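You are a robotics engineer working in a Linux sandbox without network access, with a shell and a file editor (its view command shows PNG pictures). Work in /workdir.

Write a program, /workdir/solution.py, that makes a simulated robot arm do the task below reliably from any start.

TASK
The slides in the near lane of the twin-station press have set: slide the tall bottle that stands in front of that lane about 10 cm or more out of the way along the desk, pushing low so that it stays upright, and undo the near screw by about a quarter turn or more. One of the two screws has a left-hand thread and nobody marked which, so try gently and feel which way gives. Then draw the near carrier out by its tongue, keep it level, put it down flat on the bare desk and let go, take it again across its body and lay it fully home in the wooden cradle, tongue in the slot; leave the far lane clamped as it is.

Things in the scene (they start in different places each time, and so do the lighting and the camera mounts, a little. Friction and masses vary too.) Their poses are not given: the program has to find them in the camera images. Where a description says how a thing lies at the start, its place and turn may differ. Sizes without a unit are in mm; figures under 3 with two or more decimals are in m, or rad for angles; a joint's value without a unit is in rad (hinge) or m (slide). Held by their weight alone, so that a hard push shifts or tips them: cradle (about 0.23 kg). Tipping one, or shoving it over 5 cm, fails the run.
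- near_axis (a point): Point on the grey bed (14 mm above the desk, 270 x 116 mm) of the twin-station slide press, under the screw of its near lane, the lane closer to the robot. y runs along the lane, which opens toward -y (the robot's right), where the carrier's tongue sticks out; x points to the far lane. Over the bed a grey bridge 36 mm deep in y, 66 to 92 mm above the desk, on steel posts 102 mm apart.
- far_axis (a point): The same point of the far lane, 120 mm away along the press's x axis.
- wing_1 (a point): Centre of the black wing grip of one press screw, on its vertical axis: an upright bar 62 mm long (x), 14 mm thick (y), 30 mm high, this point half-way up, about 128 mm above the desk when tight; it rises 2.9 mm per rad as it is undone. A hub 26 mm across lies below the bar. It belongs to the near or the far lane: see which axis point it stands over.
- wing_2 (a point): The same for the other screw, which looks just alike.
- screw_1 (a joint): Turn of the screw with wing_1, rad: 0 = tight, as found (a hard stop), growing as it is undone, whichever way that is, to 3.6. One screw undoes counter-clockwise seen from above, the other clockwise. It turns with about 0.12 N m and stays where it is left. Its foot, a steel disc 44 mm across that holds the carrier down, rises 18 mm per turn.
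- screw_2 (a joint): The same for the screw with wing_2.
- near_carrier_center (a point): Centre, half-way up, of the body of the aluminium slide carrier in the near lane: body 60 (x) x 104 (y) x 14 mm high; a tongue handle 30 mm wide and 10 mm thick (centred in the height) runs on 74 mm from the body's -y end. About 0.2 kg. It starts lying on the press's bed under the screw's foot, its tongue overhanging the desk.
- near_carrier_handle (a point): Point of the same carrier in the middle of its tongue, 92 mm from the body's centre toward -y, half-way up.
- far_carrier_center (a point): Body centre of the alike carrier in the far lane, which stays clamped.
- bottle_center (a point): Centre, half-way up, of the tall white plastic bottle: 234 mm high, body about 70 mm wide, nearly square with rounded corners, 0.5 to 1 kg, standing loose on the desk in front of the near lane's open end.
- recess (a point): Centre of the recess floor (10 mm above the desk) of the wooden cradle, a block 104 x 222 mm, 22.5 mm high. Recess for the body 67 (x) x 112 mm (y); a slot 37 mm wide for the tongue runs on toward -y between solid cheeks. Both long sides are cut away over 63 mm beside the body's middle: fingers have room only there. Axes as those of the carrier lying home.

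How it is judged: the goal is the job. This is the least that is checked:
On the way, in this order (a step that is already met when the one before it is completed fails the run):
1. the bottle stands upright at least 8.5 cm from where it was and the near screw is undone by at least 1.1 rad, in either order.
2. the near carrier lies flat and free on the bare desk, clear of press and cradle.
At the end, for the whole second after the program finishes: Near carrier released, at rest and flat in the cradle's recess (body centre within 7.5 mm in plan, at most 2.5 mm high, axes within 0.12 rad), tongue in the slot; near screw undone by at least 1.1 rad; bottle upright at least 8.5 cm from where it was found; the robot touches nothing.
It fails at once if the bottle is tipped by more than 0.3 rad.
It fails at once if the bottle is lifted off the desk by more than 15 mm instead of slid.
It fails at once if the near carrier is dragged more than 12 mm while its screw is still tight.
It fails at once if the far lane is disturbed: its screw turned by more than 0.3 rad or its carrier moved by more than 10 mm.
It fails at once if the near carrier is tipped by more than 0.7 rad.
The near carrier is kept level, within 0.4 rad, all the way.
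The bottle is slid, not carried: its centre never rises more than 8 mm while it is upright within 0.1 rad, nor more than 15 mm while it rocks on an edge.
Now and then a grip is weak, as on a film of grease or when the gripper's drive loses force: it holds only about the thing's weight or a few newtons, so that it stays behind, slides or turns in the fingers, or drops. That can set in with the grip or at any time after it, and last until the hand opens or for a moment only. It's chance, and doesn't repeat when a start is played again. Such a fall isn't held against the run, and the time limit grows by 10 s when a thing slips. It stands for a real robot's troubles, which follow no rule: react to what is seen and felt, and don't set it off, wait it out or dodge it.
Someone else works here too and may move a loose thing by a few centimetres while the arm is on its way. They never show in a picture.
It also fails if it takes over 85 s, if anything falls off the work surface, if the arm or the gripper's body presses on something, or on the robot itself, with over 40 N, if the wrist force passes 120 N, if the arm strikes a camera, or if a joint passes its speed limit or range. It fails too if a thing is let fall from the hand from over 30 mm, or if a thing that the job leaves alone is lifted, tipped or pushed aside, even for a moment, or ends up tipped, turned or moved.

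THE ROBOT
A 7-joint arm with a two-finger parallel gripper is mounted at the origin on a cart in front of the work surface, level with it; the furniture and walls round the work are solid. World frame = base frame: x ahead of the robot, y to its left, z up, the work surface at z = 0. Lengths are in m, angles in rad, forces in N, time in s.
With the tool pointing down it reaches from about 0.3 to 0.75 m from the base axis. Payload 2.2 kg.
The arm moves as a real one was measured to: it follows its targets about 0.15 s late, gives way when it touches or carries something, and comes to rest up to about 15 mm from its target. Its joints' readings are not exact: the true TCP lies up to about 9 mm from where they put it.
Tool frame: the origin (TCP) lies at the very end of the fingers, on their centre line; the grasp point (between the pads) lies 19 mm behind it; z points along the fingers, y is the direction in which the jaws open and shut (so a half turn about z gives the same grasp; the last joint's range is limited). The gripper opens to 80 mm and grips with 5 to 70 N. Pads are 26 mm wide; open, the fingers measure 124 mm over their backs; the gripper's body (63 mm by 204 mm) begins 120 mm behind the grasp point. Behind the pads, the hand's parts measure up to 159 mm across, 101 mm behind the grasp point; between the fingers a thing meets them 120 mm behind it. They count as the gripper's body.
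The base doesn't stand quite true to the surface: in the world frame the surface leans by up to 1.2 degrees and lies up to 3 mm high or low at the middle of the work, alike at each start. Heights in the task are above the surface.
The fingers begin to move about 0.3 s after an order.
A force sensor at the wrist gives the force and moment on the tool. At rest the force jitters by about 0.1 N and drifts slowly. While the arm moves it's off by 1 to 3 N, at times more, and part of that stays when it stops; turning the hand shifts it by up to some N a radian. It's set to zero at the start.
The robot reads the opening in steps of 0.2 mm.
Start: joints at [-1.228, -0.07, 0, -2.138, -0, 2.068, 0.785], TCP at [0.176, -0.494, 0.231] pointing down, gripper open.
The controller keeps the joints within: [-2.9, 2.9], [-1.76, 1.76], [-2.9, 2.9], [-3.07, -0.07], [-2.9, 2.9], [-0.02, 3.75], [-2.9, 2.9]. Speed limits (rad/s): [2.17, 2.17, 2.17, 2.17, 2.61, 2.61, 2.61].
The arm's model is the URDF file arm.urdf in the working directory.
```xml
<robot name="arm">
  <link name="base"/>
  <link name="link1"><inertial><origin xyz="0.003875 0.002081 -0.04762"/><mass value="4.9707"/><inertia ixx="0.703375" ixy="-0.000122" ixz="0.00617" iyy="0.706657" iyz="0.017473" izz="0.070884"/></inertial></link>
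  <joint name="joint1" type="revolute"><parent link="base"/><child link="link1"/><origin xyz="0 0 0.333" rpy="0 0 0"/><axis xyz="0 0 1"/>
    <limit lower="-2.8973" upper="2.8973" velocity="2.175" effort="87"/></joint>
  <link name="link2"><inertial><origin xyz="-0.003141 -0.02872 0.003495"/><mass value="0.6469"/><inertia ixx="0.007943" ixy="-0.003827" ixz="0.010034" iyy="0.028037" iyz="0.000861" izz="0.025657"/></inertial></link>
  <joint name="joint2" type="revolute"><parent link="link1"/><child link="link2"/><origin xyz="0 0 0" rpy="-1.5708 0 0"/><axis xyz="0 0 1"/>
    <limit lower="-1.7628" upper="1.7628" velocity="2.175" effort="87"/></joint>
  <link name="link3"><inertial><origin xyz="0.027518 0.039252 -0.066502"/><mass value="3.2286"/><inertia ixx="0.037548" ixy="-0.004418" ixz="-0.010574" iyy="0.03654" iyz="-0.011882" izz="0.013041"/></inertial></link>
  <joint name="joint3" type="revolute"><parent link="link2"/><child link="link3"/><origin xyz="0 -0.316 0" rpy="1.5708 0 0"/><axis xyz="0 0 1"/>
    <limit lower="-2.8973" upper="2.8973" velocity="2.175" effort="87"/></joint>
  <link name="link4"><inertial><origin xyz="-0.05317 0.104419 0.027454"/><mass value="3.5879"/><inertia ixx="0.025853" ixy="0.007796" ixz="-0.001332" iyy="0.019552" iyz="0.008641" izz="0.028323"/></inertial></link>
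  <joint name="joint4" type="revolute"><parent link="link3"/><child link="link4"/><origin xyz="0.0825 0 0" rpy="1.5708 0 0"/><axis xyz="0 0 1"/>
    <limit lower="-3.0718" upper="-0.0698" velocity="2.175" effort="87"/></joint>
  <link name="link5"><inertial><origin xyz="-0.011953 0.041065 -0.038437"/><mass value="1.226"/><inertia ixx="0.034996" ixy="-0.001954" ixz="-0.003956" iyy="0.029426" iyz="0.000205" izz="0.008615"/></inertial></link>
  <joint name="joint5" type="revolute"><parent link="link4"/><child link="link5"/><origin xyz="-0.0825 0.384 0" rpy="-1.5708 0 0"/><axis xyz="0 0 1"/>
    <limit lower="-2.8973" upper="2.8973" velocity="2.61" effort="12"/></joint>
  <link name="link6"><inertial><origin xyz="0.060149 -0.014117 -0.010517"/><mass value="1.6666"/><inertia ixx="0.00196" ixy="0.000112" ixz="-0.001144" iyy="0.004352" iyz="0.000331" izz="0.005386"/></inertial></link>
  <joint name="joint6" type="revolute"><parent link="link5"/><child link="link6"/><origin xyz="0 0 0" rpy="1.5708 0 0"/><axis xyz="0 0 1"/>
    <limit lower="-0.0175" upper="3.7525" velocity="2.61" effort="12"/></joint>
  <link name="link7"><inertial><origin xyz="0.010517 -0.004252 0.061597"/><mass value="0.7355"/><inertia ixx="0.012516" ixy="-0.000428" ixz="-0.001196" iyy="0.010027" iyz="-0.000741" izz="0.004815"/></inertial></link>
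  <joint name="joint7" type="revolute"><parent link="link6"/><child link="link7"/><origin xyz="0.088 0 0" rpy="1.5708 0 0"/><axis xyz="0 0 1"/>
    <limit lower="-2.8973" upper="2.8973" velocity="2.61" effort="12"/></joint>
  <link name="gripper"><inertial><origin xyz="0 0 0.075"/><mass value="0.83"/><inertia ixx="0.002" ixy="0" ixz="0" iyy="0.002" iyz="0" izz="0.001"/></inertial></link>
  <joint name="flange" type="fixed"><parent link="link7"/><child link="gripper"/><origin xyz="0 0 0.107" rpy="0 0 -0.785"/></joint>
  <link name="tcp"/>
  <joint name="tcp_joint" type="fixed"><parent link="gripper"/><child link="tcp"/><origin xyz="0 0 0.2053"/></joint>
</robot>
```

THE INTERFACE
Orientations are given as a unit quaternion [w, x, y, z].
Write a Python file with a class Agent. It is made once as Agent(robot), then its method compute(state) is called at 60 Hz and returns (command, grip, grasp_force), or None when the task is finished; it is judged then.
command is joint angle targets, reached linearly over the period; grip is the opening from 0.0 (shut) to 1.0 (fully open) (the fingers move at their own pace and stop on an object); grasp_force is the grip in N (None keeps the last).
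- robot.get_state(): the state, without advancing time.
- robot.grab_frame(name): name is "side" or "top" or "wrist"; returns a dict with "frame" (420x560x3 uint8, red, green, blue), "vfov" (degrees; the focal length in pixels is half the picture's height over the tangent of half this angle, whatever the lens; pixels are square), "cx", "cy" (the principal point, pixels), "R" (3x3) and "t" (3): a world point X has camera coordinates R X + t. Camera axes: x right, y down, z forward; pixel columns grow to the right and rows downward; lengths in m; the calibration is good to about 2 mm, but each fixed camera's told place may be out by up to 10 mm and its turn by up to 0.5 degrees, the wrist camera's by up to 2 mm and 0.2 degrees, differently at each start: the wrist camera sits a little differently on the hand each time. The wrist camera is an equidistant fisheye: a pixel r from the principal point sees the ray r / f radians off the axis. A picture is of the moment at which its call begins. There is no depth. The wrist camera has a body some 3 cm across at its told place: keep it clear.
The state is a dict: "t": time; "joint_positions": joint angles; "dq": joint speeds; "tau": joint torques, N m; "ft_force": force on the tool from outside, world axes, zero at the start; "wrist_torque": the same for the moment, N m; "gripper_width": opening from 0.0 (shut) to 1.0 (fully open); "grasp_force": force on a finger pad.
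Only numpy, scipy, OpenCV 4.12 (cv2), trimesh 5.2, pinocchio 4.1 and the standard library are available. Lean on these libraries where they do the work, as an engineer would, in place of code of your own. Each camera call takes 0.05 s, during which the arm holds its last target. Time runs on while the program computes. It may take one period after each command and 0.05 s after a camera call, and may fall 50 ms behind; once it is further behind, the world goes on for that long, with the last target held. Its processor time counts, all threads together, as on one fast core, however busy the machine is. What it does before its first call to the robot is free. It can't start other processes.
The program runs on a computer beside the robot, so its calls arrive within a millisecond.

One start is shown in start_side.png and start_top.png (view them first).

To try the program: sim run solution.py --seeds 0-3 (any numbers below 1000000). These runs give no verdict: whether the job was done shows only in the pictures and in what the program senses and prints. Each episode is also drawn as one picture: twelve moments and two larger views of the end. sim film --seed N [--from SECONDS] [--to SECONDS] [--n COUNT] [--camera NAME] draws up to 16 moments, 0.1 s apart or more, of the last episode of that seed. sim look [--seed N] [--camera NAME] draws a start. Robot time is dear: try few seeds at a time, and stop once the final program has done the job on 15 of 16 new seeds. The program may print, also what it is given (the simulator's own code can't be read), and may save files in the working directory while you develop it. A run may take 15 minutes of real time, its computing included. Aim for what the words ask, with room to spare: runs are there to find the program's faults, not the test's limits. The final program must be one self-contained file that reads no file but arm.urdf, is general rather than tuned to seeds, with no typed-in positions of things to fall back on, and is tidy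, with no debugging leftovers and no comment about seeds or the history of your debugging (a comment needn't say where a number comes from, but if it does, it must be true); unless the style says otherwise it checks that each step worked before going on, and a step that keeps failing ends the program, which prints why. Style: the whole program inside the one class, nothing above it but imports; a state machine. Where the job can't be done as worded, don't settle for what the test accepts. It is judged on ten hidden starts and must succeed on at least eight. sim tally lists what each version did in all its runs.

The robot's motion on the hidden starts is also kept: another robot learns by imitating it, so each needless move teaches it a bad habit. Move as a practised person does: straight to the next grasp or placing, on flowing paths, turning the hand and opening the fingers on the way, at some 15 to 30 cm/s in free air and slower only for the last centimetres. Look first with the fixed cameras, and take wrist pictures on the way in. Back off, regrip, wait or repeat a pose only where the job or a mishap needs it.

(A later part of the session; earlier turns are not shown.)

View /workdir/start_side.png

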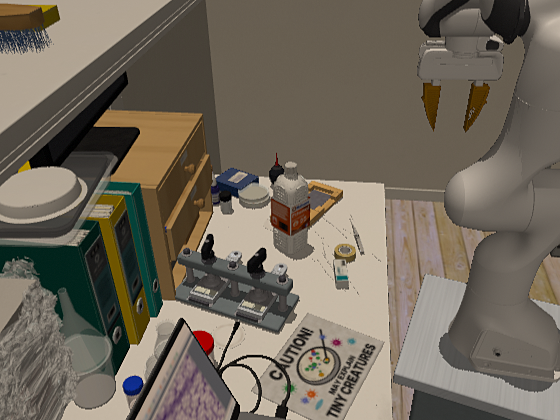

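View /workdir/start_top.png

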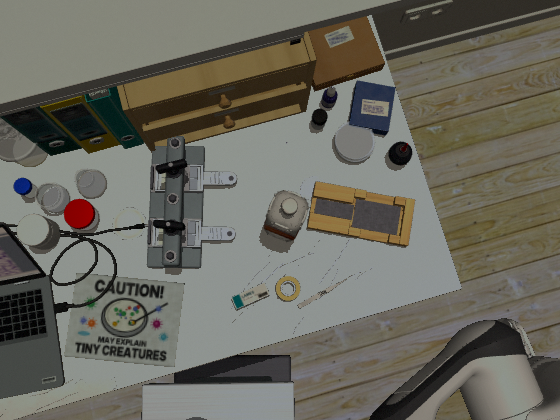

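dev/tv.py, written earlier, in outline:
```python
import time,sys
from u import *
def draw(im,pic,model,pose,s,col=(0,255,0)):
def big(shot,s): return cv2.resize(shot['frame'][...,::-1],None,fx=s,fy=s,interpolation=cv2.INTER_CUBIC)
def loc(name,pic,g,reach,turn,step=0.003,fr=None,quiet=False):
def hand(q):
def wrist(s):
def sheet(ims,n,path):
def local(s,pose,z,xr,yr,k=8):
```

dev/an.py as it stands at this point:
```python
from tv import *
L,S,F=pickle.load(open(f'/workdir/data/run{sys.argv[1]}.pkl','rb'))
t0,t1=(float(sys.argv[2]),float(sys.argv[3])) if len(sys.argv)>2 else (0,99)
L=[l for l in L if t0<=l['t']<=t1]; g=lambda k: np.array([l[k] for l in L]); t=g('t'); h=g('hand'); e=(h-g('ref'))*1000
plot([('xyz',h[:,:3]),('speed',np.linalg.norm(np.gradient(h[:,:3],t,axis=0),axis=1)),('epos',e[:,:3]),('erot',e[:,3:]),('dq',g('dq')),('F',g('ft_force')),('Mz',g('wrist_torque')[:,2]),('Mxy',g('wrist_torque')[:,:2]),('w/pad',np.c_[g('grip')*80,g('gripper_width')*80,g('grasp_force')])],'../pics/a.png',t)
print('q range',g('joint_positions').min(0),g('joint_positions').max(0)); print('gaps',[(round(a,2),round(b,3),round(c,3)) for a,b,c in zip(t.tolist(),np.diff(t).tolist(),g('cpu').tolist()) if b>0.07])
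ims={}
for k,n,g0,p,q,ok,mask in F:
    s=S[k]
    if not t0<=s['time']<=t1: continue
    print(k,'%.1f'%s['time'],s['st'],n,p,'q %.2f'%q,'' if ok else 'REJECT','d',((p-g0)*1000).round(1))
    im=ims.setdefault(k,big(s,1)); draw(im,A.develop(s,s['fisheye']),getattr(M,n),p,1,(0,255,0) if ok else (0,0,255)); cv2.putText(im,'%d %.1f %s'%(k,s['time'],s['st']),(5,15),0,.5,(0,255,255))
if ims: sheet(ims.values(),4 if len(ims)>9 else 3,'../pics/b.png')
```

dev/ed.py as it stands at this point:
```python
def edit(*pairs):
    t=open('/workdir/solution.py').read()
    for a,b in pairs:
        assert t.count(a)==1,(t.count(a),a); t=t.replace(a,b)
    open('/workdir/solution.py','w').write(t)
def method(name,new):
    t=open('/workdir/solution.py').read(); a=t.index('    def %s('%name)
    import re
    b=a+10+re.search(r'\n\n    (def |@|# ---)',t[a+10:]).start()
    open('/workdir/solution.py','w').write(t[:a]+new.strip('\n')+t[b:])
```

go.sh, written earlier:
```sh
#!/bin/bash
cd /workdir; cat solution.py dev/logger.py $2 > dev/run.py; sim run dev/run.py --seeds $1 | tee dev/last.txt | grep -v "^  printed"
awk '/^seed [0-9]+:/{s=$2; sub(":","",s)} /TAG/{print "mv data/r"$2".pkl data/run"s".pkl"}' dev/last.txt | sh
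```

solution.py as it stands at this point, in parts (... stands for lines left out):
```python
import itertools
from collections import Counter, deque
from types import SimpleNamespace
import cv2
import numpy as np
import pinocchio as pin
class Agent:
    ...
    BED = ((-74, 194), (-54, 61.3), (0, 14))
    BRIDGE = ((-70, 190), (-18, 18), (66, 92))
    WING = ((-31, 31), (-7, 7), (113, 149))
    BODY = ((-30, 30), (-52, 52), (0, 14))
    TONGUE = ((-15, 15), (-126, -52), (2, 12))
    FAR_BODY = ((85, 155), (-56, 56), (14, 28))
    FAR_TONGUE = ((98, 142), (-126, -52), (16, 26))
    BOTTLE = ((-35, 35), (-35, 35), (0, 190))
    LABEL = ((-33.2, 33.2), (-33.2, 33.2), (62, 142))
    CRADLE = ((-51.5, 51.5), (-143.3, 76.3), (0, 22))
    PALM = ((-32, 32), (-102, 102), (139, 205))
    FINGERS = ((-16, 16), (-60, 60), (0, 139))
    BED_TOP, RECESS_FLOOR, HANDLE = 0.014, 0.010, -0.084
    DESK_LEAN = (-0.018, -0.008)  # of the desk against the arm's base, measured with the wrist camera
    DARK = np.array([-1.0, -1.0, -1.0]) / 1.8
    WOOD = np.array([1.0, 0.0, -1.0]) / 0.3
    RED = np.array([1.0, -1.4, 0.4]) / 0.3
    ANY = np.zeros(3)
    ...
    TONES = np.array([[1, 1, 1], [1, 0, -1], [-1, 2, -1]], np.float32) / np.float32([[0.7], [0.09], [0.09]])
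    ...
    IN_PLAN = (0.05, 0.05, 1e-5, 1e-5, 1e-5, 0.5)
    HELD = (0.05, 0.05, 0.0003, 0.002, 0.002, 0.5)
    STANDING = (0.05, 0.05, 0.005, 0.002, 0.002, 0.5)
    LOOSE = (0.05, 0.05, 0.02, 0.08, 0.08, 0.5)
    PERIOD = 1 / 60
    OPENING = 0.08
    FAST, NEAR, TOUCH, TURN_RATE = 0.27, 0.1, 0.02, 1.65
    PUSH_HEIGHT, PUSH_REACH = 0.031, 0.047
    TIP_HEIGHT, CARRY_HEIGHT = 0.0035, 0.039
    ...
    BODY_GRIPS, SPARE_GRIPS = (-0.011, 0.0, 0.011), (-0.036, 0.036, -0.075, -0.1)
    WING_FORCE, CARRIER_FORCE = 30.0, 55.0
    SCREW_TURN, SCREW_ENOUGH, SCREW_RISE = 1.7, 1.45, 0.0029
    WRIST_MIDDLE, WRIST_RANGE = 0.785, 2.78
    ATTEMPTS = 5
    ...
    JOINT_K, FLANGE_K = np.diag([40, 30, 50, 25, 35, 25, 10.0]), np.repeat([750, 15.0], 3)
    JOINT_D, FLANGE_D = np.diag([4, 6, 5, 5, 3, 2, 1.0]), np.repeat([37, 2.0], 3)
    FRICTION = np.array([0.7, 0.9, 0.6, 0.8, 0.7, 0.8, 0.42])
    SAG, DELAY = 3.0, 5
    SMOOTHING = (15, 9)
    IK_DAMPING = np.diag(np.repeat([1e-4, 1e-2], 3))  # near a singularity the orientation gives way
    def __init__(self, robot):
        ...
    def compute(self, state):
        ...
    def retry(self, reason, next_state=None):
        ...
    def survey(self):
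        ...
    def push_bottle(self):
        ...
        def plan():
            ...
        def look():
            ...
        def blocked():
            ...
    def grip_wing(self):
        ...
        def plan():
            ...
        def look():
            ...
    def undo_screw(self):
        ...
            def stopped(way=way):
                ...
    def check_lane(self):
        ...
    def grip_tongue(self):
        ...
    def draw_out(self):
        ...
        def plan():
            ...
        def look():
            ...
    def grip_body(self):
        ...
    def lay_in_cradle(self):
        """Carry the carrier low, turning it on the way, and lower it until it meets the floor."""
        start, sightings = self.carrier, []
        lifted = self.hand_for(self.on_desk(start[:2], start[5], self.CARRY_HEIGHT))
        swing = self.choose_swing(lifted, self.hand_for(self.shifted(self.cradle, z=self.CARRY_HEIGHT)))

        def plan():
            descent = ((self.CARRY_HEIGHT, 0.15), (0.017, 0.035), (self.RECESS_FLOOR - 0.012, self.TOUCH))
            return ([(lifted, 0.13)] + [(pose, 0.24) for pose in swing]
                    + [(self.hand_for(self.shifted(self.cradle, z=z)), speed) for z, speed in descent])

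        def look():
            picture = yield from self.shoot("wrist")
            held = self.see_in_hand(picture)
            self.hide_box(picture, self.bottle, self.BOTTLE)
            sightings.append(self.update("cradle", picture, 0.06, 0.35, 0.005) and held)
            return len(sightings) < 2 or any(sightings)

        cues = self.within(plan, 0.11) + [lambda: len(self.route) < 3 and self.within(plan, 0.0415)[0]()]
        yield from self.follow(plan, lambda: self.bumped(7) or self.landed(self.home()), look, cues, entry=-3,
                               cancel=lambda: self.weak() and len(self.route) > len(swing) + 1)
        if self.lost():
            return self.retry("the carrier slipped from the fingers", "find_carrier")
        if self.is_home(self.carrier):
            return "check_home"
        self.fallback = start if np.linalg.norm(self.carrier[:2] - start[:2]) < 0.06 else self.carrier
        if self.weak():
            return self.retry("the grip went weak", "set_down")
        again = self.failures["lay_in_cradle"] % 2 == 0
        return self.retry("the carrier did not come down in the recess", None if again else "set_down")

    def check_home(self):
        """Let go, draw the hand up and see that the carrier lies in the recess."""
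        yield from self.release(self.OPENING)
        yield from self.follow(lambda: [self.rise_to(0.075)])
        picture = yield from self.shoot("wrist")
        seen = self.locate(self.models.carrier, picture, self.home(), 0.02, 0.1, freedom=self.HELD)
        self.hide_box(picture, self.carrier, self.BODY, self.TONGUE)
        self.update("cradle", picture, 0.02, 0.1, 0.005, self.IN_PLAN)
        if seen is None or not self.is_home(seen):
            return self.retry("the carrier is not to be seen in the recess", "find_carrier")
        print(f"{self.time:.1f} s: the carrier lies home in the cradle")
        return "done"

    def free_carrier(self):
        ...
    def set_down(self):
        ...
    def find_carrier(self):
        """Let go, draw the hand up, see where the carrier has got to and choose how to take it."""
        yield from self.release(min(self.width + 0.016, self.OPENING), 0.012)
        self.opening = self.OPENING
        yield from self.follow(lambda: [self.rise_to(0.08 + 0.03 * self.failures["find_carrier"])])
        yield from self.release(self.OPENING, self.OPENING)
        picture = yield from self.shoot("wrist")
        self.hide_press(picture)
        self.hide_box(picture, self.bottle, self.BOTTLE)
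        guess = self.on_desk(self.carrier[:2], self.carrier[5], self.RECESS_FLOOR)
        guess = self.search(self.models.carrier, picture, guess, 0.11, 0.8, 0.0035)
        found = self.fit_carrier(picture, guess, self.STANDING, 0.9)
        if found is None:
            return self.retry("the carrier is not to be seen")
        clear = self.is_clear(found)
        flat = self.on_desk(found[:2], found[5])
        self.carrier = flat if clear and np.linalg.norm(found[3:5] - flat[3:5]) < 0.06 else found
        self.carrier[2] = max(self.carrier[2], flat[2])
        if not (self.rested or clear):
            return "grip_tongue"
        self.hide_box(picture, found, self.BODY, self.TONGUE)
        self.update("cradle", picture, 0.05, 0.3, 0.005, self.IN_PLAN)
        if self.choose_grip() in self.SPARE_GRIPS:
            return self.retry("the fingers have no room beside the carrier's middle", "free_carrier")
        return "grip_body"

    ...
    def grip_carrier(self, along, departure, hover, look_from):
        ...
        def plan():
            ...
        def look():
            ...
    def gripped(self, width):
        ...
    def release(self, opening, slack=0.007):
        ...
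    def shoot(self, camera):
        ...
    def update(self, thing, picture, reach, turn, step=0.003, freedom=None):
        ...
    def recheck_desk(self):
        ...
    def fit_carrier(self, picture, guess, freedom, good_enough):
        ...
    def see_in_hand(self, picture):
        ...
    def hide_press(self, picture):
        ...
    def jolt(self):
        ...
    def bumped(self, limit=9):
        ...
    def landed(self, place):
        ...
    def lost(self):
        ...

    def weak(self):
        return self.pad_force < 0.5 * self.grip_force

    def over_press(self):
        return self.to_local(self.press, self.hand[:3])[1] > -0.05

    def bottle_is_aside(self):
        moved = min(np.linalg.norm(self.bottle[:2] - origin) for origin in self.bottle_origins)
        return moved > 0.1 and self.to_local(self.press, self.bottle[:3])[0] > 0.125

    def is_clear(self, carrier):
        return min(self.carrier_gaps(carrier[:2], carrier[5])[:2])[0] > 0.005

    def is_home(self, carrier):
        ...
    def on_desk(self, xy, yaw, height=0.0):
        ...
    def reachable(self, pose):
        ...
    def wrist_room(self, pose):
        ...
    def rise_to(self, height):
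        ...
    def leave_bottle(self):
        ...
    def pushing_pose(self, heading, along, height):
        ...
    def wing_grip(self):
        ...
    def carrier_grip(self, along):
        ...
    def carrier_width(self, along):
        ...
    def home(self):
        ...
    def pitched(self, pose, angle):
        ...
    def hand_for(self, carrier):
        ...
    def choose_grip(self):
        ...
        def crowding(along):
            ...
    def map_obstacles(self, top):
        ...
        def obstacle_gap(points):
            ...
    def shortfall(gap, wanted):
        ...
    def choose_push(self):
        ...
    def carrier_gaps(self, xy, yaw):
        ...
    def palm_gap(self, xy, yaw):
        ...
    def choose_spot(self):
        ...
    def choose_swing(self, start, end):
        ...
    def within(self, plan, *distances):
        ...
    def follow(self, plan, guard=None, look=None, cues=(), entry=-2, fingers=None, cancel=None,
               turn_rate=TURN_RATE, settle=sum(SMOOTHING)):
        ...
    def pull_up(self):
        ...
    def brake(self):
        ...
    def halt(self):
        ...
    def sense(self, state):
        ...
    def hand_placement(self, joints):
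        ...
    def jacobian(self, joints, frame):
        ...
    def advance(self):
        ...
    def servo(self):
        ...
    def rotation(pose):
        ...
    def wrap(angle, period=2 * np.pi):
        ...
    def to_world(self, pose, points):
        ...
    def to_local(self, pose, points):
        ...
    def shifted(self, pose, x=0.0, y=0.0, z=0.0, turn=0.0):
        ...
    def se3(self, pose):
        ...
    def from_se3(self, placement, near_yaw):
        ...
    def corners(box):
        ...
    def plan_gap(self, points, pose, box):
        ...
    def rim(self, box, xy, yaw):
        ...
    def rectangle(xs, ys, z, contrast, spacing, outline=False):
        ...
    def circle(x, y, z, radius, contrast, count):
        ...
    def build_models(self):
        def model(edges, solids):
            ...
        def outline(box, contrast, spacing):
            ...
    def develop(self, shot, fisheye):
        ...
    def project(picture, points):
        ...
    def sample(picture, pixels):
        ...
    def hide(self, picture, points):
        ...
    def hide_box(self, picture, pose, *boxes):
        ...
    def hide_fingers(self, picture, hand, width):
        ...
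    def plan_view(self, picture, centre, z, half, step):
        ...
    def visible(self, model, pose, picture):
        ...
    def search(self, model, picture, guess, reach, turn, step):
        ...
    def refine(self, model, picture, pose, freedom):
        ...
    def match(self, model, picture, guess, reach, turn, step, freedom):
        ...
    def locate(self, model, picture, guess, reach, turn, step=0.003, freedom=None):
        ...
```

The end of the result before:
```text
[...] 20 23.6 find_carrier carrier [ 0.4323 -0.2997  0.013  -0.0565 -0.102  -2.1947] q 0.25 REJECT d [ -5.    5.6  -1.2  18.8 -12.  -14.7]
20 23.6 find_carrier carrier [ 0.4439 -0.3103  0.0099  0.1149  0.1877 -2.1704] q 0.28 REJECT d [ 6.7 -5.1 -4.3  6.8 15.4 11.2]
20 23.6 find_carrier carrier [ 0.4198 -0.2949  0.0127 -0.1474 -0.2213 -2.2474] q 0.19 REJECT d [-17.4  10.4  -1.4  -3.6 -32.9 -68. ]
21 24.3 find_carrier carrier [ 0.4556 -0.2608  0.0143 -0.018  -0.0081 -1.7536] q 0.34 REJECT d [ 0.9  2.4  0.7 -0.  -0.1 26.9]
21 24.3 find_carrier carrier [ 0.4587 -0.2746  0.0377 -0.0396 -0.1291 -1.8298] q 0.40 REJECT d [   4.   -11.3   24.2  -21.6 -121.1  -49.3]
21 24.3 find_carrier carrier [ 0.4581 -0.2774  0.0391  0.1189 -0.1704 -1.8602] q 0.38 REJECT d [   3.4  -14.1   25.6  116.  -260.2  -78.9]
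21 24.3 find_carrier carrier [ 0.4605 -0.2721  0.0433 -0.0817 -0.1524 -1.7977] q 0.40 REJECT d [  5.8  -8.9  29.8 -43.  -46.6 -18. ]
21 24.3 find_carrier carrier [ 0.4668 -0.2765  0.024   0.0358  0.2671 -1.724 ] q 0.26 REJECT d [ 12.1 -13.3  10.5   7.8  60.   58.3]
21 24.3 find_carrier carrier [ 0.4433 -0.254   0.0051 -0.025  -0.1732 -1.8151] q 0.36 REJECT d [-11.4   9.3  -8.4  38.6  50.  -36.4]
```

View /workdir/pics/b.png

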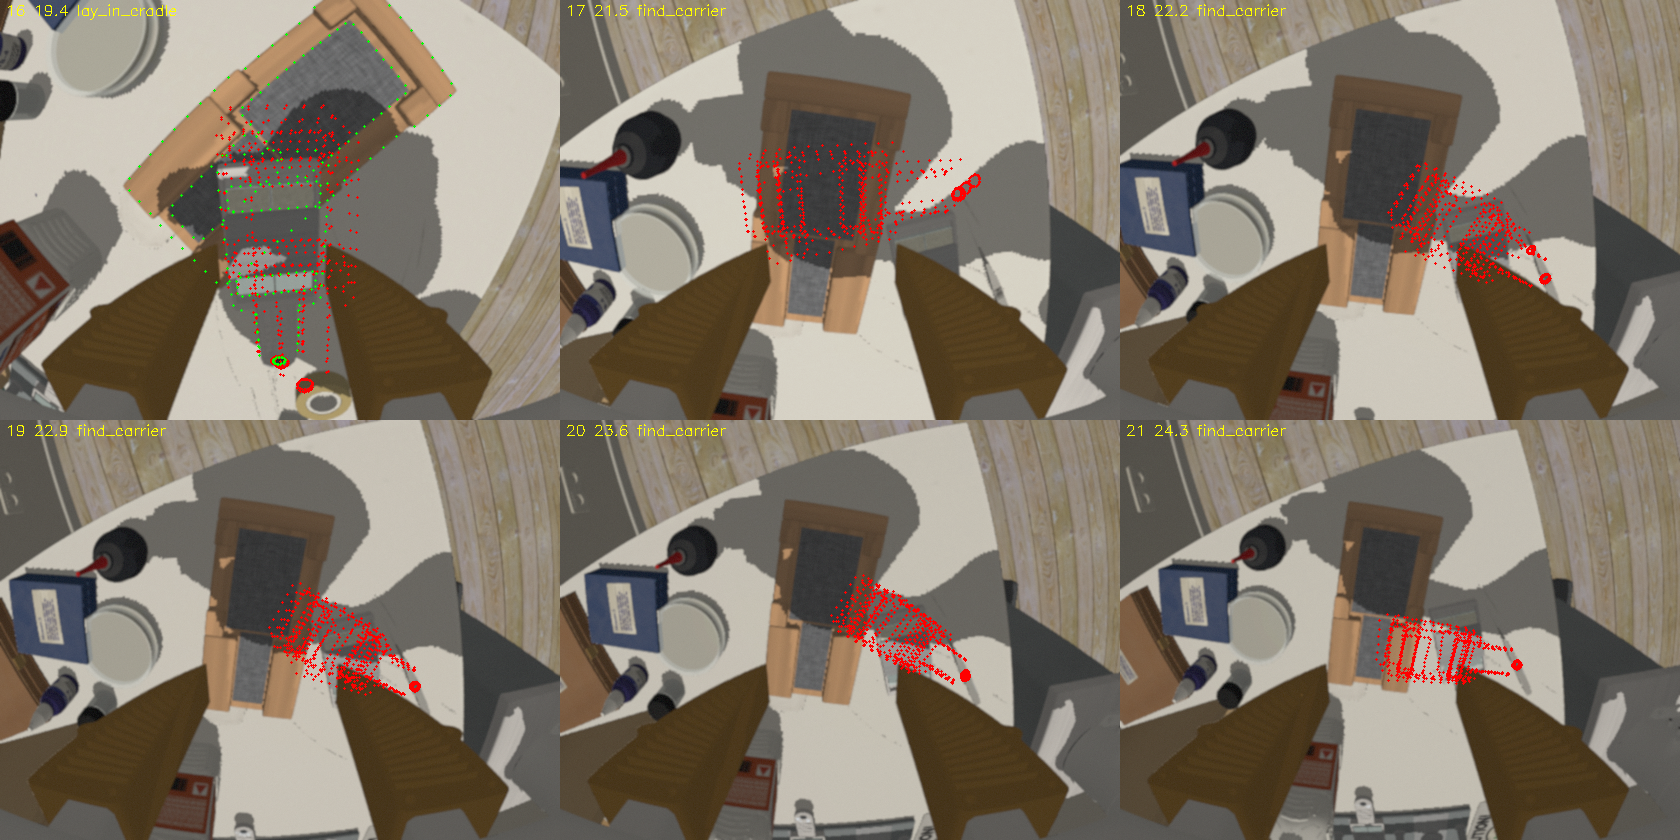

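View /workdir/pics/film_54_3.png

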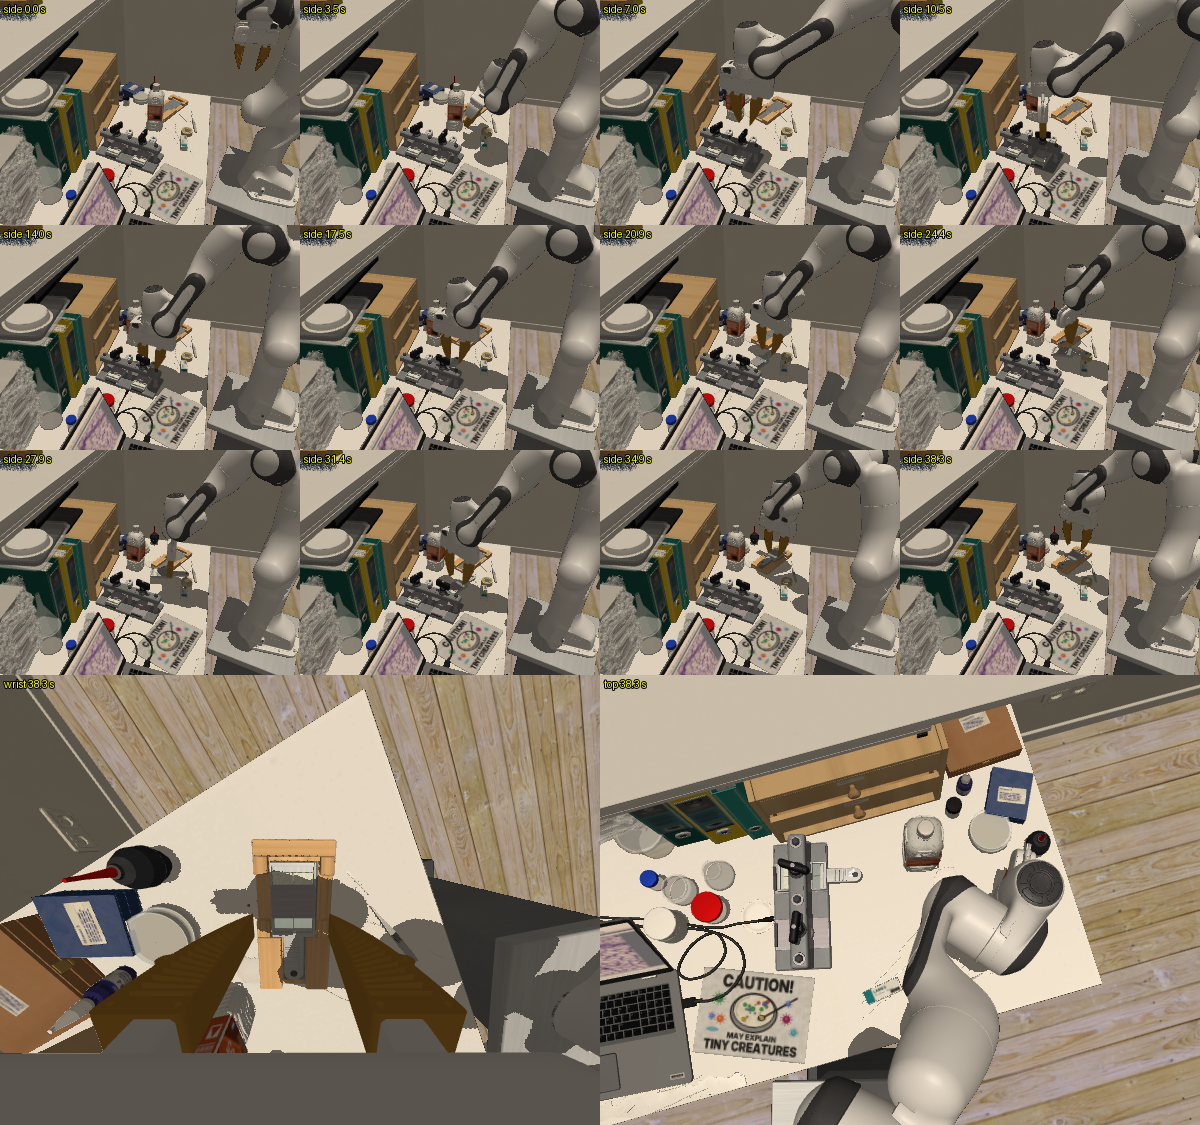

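```bash
cd /workdir/dev && export OMP_NUM_THREADS=1 && cat > t11.py <<'E'
from tv import *
ims=[]
for n in ['run1','run2','run3','run4','run5','run9','run20','run26','run30']:
    L,S,F=pickle.load(open(f'/workdir/data/{n}.pkl','rb'))
    fs=[f for f in F if S[f[0]]['st']=='check_home']
    if not fs: continue
    f=[f for f in fs if f[1]=='carrier'][-1]; c=[f for f in fs if f[1]=='cradle'][-1]
    pic=masked(S,f); p,q=A.refine(M.carrier,pic,f[3],A.LOOSE); p2,q2=A.refine(M.carrier,pic,f[3],A.STANDING)
    rel=lambda p:(A.from_se3(A.se3(c[3]).inverse()*A.se3(p),0)*1e3).round(1)
    print(n,rel(f[3]),round(f[4],2),'loose',rel(p),round(q,2),'stand',rel(p2)[:3],round(q2,2))
    ims.append(big(S[f[0]],2)[280:680,440:760])
sheet(ims,5,'../pics/a.png')
E
python t11.py
```

View /workdir/pics/a.png

```text
run1 [-1.5  0.5 10.   0.7  0.  -4.3] 0.93 loose [-1.2  1.7 13.4 33.6 17.8 -8.4] 0.86 stand [-1.5  0.4  9.4] 0.94
run2 [-0.8  0.6  9.9  0.9  0.1 -6.9] 0.83 loose [ -0.9   1.3  13.9  46.   52.8 -10.2] 0.9 stand [-0.8  0.9  9.7] 0.82
run3 [-1.4 -2.3 10.   0.9  0.  10. ] 0.82 loose [-1.1 -1.2 13.2 34.2 12.6  4. ] 0.83 stand [-1.4 -2.3  9.9] 0.83
run4 [-0.2 -0.   9.9  1.  -0.   7.6] 0.8 loose [-0.1  0.7 12.  25.8  1.9  4.8] 0.89 stand [-0.3 -0.3  9. ] 0.78
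run5 [ 0.1  0.3 10.   0.7 -0.1  3.9] 0.84 loose [  0.5   1.4  13.   32.8 -15.6   1. ] 0.85 stand [0.1 0.2 9.6] 0.85
run9 [-0.4  0.7  9.9  1.  -0.   4.1] 0.85 loose [-0.2  1.4 12.  27.9 -6.6  0.6] 0.89 stand [-0.5  0.4  8.8] 0.85
run20 [-0.   0.4 10.   1.  -0.  -0.5] 0.93 loose [ 0.4  1.6 13.8 35.5 -7.6 -3.9] 0.94 stand [-0.   0.3  9.6] 0.93
run26 [-1.2  1.2 10.   0.7  0.1  2.2] 0.87 loose [-1.   2.2 13.1 25.9 13.4 -0.1] 0.88 stand [-1.2  1.3 10.2] 0.88
run30 [-1.1  0.7 10.   0.8  0.1  0.6] 0.86 loose [-0.4  2.8 17.1 52.1 26.3 -5.6] 0.86 stand [-0.8  0.9 11.2] 0.72
```

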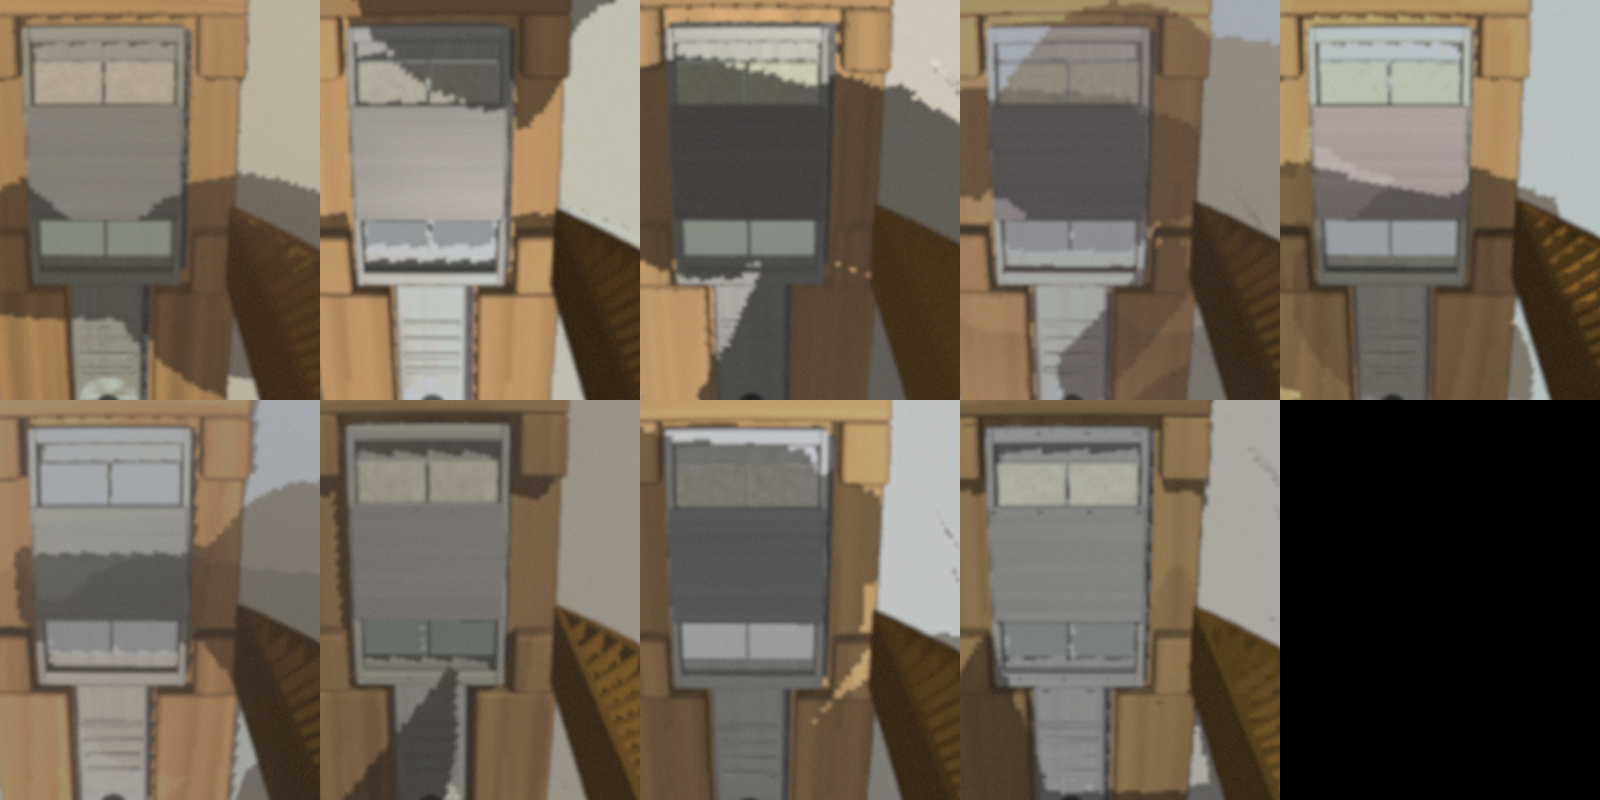

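```bash
cd /workdir/dev && export OMP_NUM_THREADS=1 && grep -n "IK_DAMPING\|freedom=self.HELD\|failures\[\"find_carrier\"\]" ../solution.py; python an.py 0 18.8 20.4 >/dev/null; cat t7.py
```

View /workdir/pics/a.png

```text
69:    IK_DAMPING = np.diag(np.repeat([1e-4, 1e-2], 3))  # near a singularity the orientation gives way
338:        seen = self.locate(self.models.carrier, picture, self.home(), 0.02, 0.1, freedom=self.HELD)
370:        yield from self.follow(lambda: [self.rise_to(0.08 + 0.03 * self.failures["find_carrier"])])
783:            joints = joints + elbow_up + J.T @ np.linalg.solve(J @ J.T + self.IK_DAMPING, error - J @ elbow_up)
from tv import *
rng=np.random.default_rng(1)
for n in ('flt0','flt1','flt3','old1','old2'):
  L,S,F=pickle.load(open(f'/workdir/data/{n}.pkl','rb')); last=lambda w:[f[3] for f in F if f[1]==w and f[5]][-1]
  A.press,A.bottle=last('press'),[f[3] for f in F if f[1]=='bottle'][1]; A.cradle=[f[3] for f in F if f[1]=='cradle'][0]; A.map_obstacles(A.develop(S[0],False)); A.bottle,A.cradle=last('bottle'),last('cradle')
  for k,f in list({f[0]:f for f in F if f[1]=='carrier' and S[f[0]]['st']=='find_carrier'}.items())[:4]:
        h=S[k]['hand']; p=masked(S,f); t=time.process_time(); g=A.search(M.carrier,p,A.on_desk(h[:2],h[5]-np.pi/2,.01),.11,.8,.0035); r=A.fit_carrier(p,g,A.STANDING,.85); A.carrier=r
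        print(n,k,r,r is not None and (round(A.refine(M.carrier,p,r,A.IN_PLAN)[1],2),A.choose_grip()))
```

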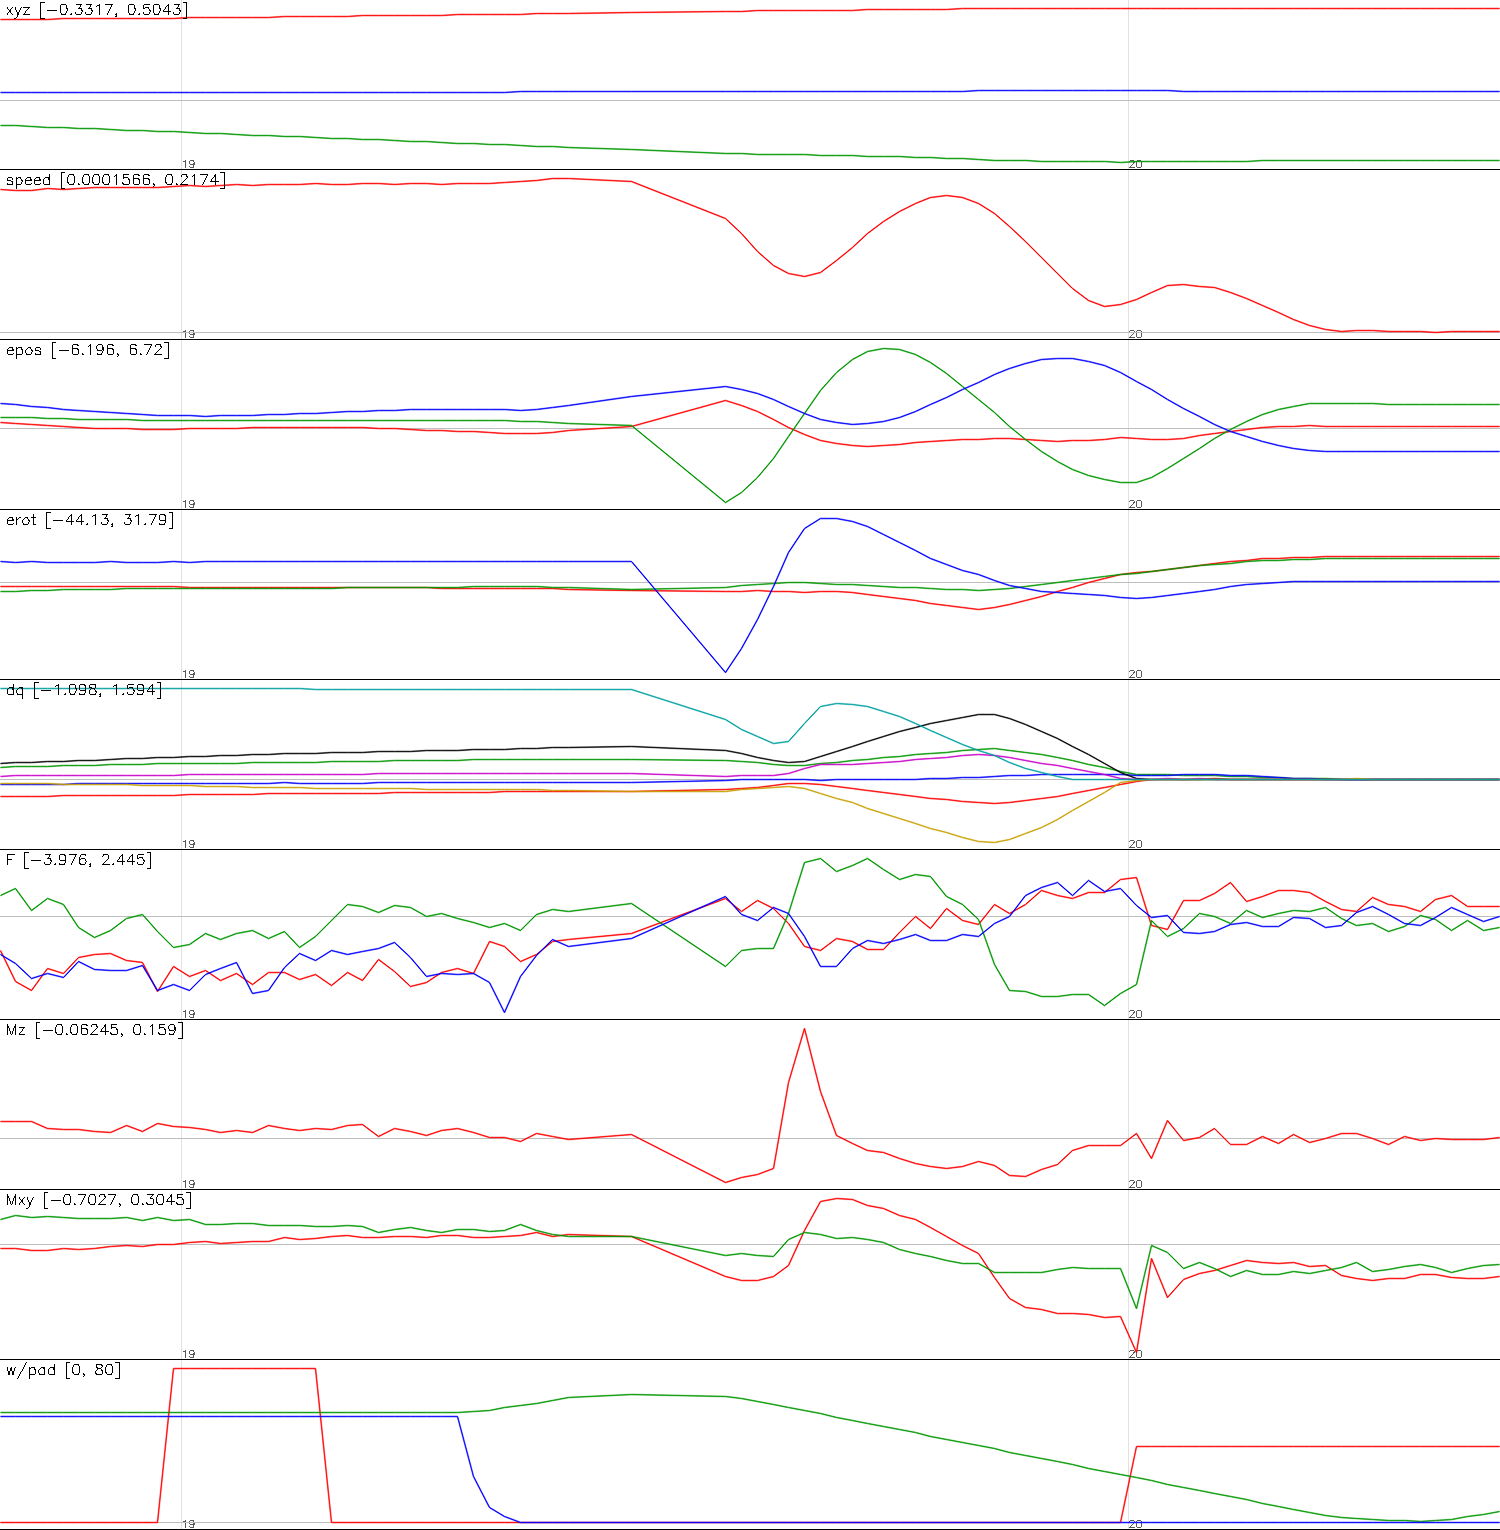

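```bash
cd /workdir/dev && export OMP_NUM_THREADS=1 && python - <<'E'
from ed import *
edit(("self.home(), 0.02, 0.1, freedom=self.HELD)","self.home(), 0.02, 0.1)"),
('''        yield from self.release(min(self.width + 0.016, self.OPENING), 0.012)
        self.opening = self.OPENING
        yield from self.follow(lambda: [self.rise_to(0.08 + 0.03 * self.failures["find_carrier"])])
''','''        yield from self.release(min(self.width + 0.016, self.OPENING), 0 if self.lost() else 0.012)
        self.opening, tries = self.OPENING, self.failures["find_carrier"]
        height = 0.08 + 0.02 * tries
        legs = [self.rise_to(height)]
        if self.rested:
            over = self.on_desk(self.carrier[:2], self.carrier[5] + np.pi / 2, height)
            legs.append((self.reachable(self.shifted(over, x=-0.011, y=0.012 * tries * (-1) ** tries)), 0.16))
        yield from self.follow(lambda: legs)
'''),
("guess, 0.11, 0.8, 0.0035)","guess, 0.11, 0.9 + 0.5 * tries, 0.0035)"),
('"""Let go, draw the hand up, see where the carrier has got to and choose how to take it."""','"""Let go, look from above where the carrier has got to and choose how to take it."""'),
('''        cues = self.within(plan, 0.11) + [lambda''','''        def slipping():
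            return self.pad_force < 0.5 or (self.weak() and len(self.route) > len(swing) + 1)

        cues = self.within(plan, 0.11) + [lambda'''),
('''self.landed(self.home()), look, cues, entry=-3,
                               cancel=lambda: self.weak() and len(self.route) > len(swing) + 1)''','''self.landed(self.home()), look, cues,
                               entry=-3, cancel=slipping)'''))
E
./go.sh 0 dev/faults.py; python an.py 0 19 60 | grep -v REJECT
```

View /workdir/pics/b.png

```text
seed 0: ran (27.76 s, 0.59 s of it while the program computed)
  peaks (forces smoothed over 0.04 s; joint_speed as a share of its limit): {'wrist_N': 7.92, 'joint_speed': 0.79}
       INJECT ('undo_screw', 1.0, 'weak', 9) 9.2
       INJECT ('draw_out', 0.1, 'weak', 9) 13.4
       INJECT ('lay_in_cradle', 1.35, 'open', 0.15) 19.0
    19.6 s: lay_in_cradle: the grip went weak; trying again
    26.4 s: the carrier lies home in the cradle
    TAG 88604920 survey@0.0 push_bottle@0.1 grip_wing@5.1 undo_screw@8.1 check_lane@10.6 grip_tongue@10.7 draw_out@13.3 grip_body@15.8 lay_in_cradle@17.7 set_down@19.6 find_carrier@20.0 grip_body@21.2 lay_in_cradle@22.9 check_home@25.1 done@26.4
    undone 1.70 way 1 bottle [0.134, 0.133] [ 0.621 -0.133] lane [ 0.166 -0.254] home [ 1.3 -0.9  9.3  1.1  0.2 -1.4]
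    minq {'bottle': 0.59, 'carrier': 0.33, 'wing': 0.92, 'cradle': 0.9, 'press': 0.5}
seed 0 drawn, picture: /workdir/pics/film_55_0.png
1 run
q range [-0.5724  0.0967 -0.1352 -2.4895 -0.0105  2.3539  0.5103] [-0.2438  0.4767 -0.0273 -1.9702  0.0338  2.6942  1.9759]
gaps [(21.23, 0.183, 0.191)]
16 21.2 find_carrier carrier [ 0.4188 -0.2666  0.0019 -0.0183 -0.008  -2.9656] q 0.82  d [ -4.5   3.6 -11.3  -0.3   0.    5. ]
16 21.2 find_carrier carrier [ 0.4187 -0.2668  0.0023 -0.0323  0.026  -2.9615] q 0.83  d [ -4.6   3.5 -11.  -14.3  34.    9. ]
16 21.2 find_carrier carrier [ 0.4188 -0.2668  0.0026 -0.0348  0.0231 -2.9611] q 0.83  d [ -4.4   3.4 -10.7  81.8  48.2   9.7]
16 21.2 find_carrier carrier [ 0.4192 -0.2561  0.0118 -0.2336 -0.0685 -2.8973] q 0.57  d [ -4.1  14.2  -1.4   1.2 -23.1  73.8]
16 21.2 find_carrier cradle [ 0.5079 -0.3601  0.0064 -0.018  -0.008   2.9203] q 0.94  d [-0.5 -3.3  0.1  0.  -0.   8.5]
17 21.7 grip_body carrier [ 0.4196 -0.2663  0.0031 -0.018  -0.008  -2.964 ] q 0.85  d [ 0.9  0.3 -0.  -0.  -0.   1.6]
18 22.0 grip_body carrier [ 0.4196 -0.2658  0.0031 -0.018  -0.008  -2.9636] q 0.95  d [ 0.   0.5 -0.  -0.  -0.   0.5]
19 23.6 lay_in_cradle carrier [ 0.4447 -0.2929  0.0477 -0.0238 -0.0103 -3.0755] q 0.91  d [ 0.7  0.4 -0.3 -2.1 -0.1  0.8]
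19 23.6 lay_in_cradle cradle [ 0.5087 -0.3593  0.0057 -0.0183 -0.008   2.9232] q 1.00  d [ 0.8  0.8 -0.7 -0.3  0.   2.9]
20 24.0 lay_in_cradle carrier [ 0.5042 -0.3551  0.044  -0.0228 -0.0056  2.9431] q 0.91  d [-0.2  0.  -0.1 -1.6  0.3 -0.9]
20 24.0 lay_in_cradle cradle [ 0.5078 -0.3595  0.0055 -0.0185 -0.008   2.9216] q 0.90  d [-0.9 -0.2 -0.2 -0.2  0.  -1.6]
21 26.3 check_home carrier [ 0.507  -0.3599  0.0151 -0.0194 -0.0077  2.9213] q 0.88  d [-0.6 -0.6 -0.4 -0.9  0.2 -0.3]
21 26.3 check_home cradle [ 0.5079 -0.3603  0.0055 -0.0185 -0.008   2.9201] q 0.94  d [ 0.1 -0.7 -0.  -0.   0.  -1.5]
```

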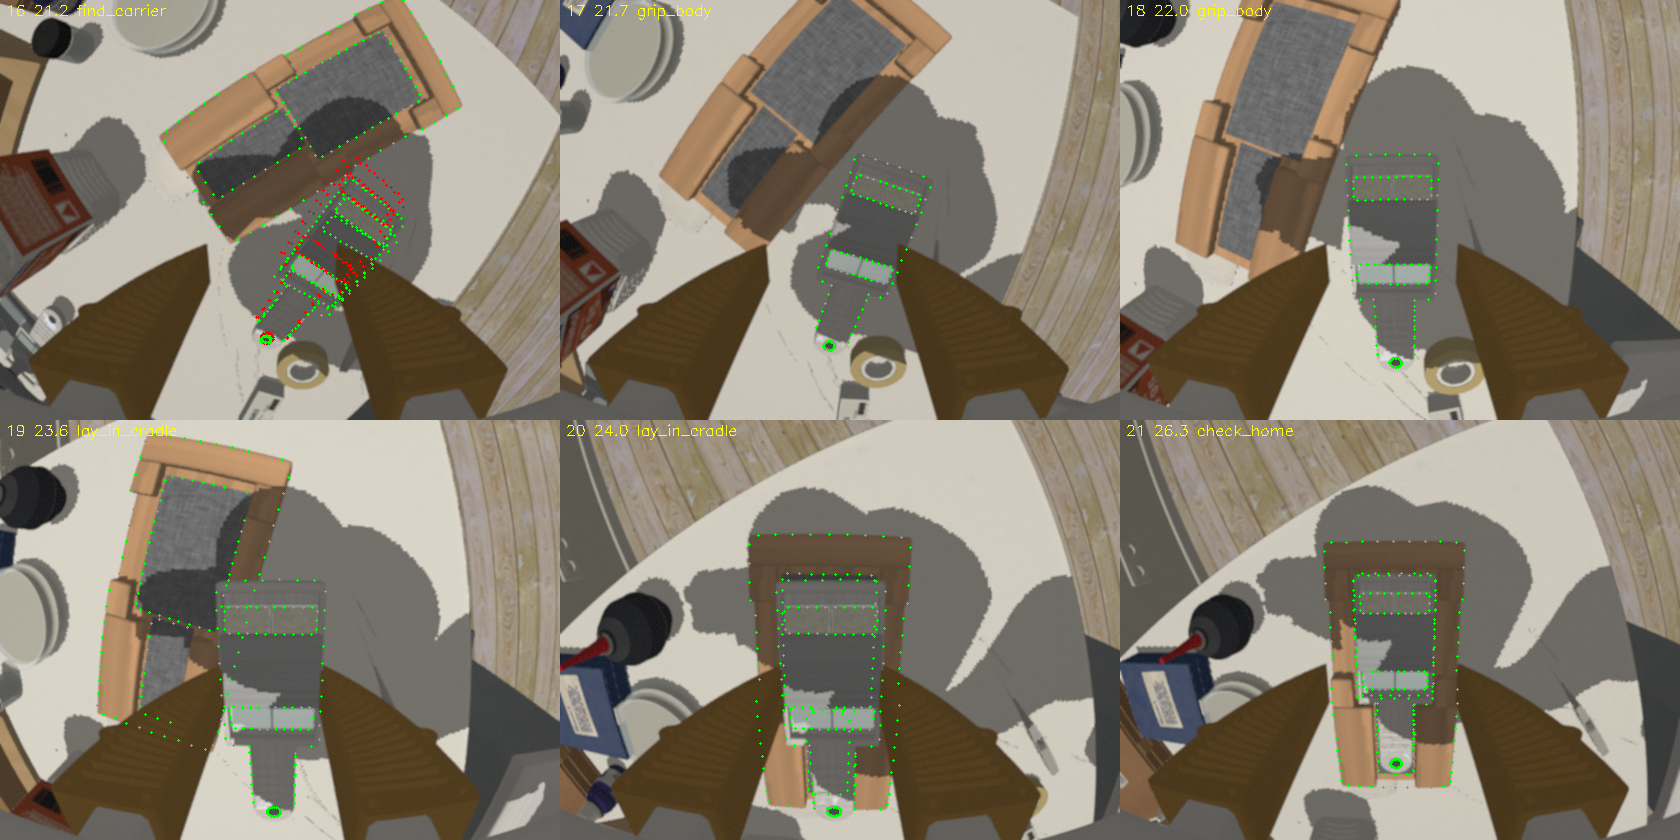

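```bash
cd /workdir/dev && export OMP_NUM_THREADS=1 && python - <<'E'
from ed import *
edit(('''        print(f"{self.time:.1f} s: the carrier lies home in the cradle")
''','''        print(f"{self.time:.1f} s: done; bottle moved {1000 * self.bottle_travel():.0f} mm, "
              f"screw undone {self.undone:.2f} rad, carrier home within "
              f"{1000 * np.linalg.norm((seen - self.home())[:3]):.1f} mm")
'''),
('''    def bottle_is_aside(self):
        moved = min(np.linalg.norm(self.bottle[:2] - origin) for origin in self.bottle_origins)
        return moved > 0.1 and''','''    def bottle_travel(self):
        return min(np.linalg.norm(self.bottle[:2] - origin) for origin in self.bottle_origins)

    def bottle_is_aside(self):
        return self.bottle_travel() > 0.1 and'''))
E
cd .. && md5sum solution.py && sim run solution.py --seeds 100-103
```

```text
ba3af7c632c287176f4d8e244da1006a  solution.py
seed 100: ran (23.77 s, 0.23 s of it while the program computed)
  peaks (forces smoothed over 0.04 s; joint_speed as a share of its limit): {'wrist_N': 7.3, 'joint_speed': 0.77}
  printed:
    22.5 s: done; bottle moved 125 mm, screw undone 1.70 rad, carrier home within 1.5 mm
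seed 101: ran (23.27 s, 0.22 s of it while the program computed)
  peaks (forces smoothed over 0.04 s; joint_speed as a share of its limit): {'wrist_N': 8.22, 'joint_speed': 0.78}
  printed:
    22.0 s: done; bottle moved 135 mm, screw undone 1.70 rad, carrier home within 1.0 mm
seed 102: ran (24.55 s, 0.27 s of it while the program computed)
  peaks (forces smoothed over 0.04 s; joint_speed as a share of its limit): {'wrist_N': 6.9, 'joint_speed': 0.79}; upsets: ['cradle was moved 26 mm at 19.8 s']
  printed:
    23.2 s: done; bottle moved 143 mm, screw undone 1.67 rad, carrier home within 0.8 mm
seed 103: ran (23.72 s, 0.25 s of it while the program computed)
  peaks (forces smoothed over 0.04 s; joint_speed as a share of its limit): {'wrist_N': 8.7, 'joint_speed': 0.78}; upsets: ['cradle was moved 18 mm at 3.7 s']
  printed:
    22.4 s: done; bottle moved 141 mm, screw undone 1.70 rad, carrier home within 0.4 mm
seed 100 drawn, picture: /workdir/pics/film_59_100.png
seed 101 drawn, picture: /workdir/pics/film_59_101.png
seed 102 drawn, picture: /workdir/pics/film_59_102.png
seed 103 drawn, picture: /workdir/pics/film_59_103.png
4 run
```

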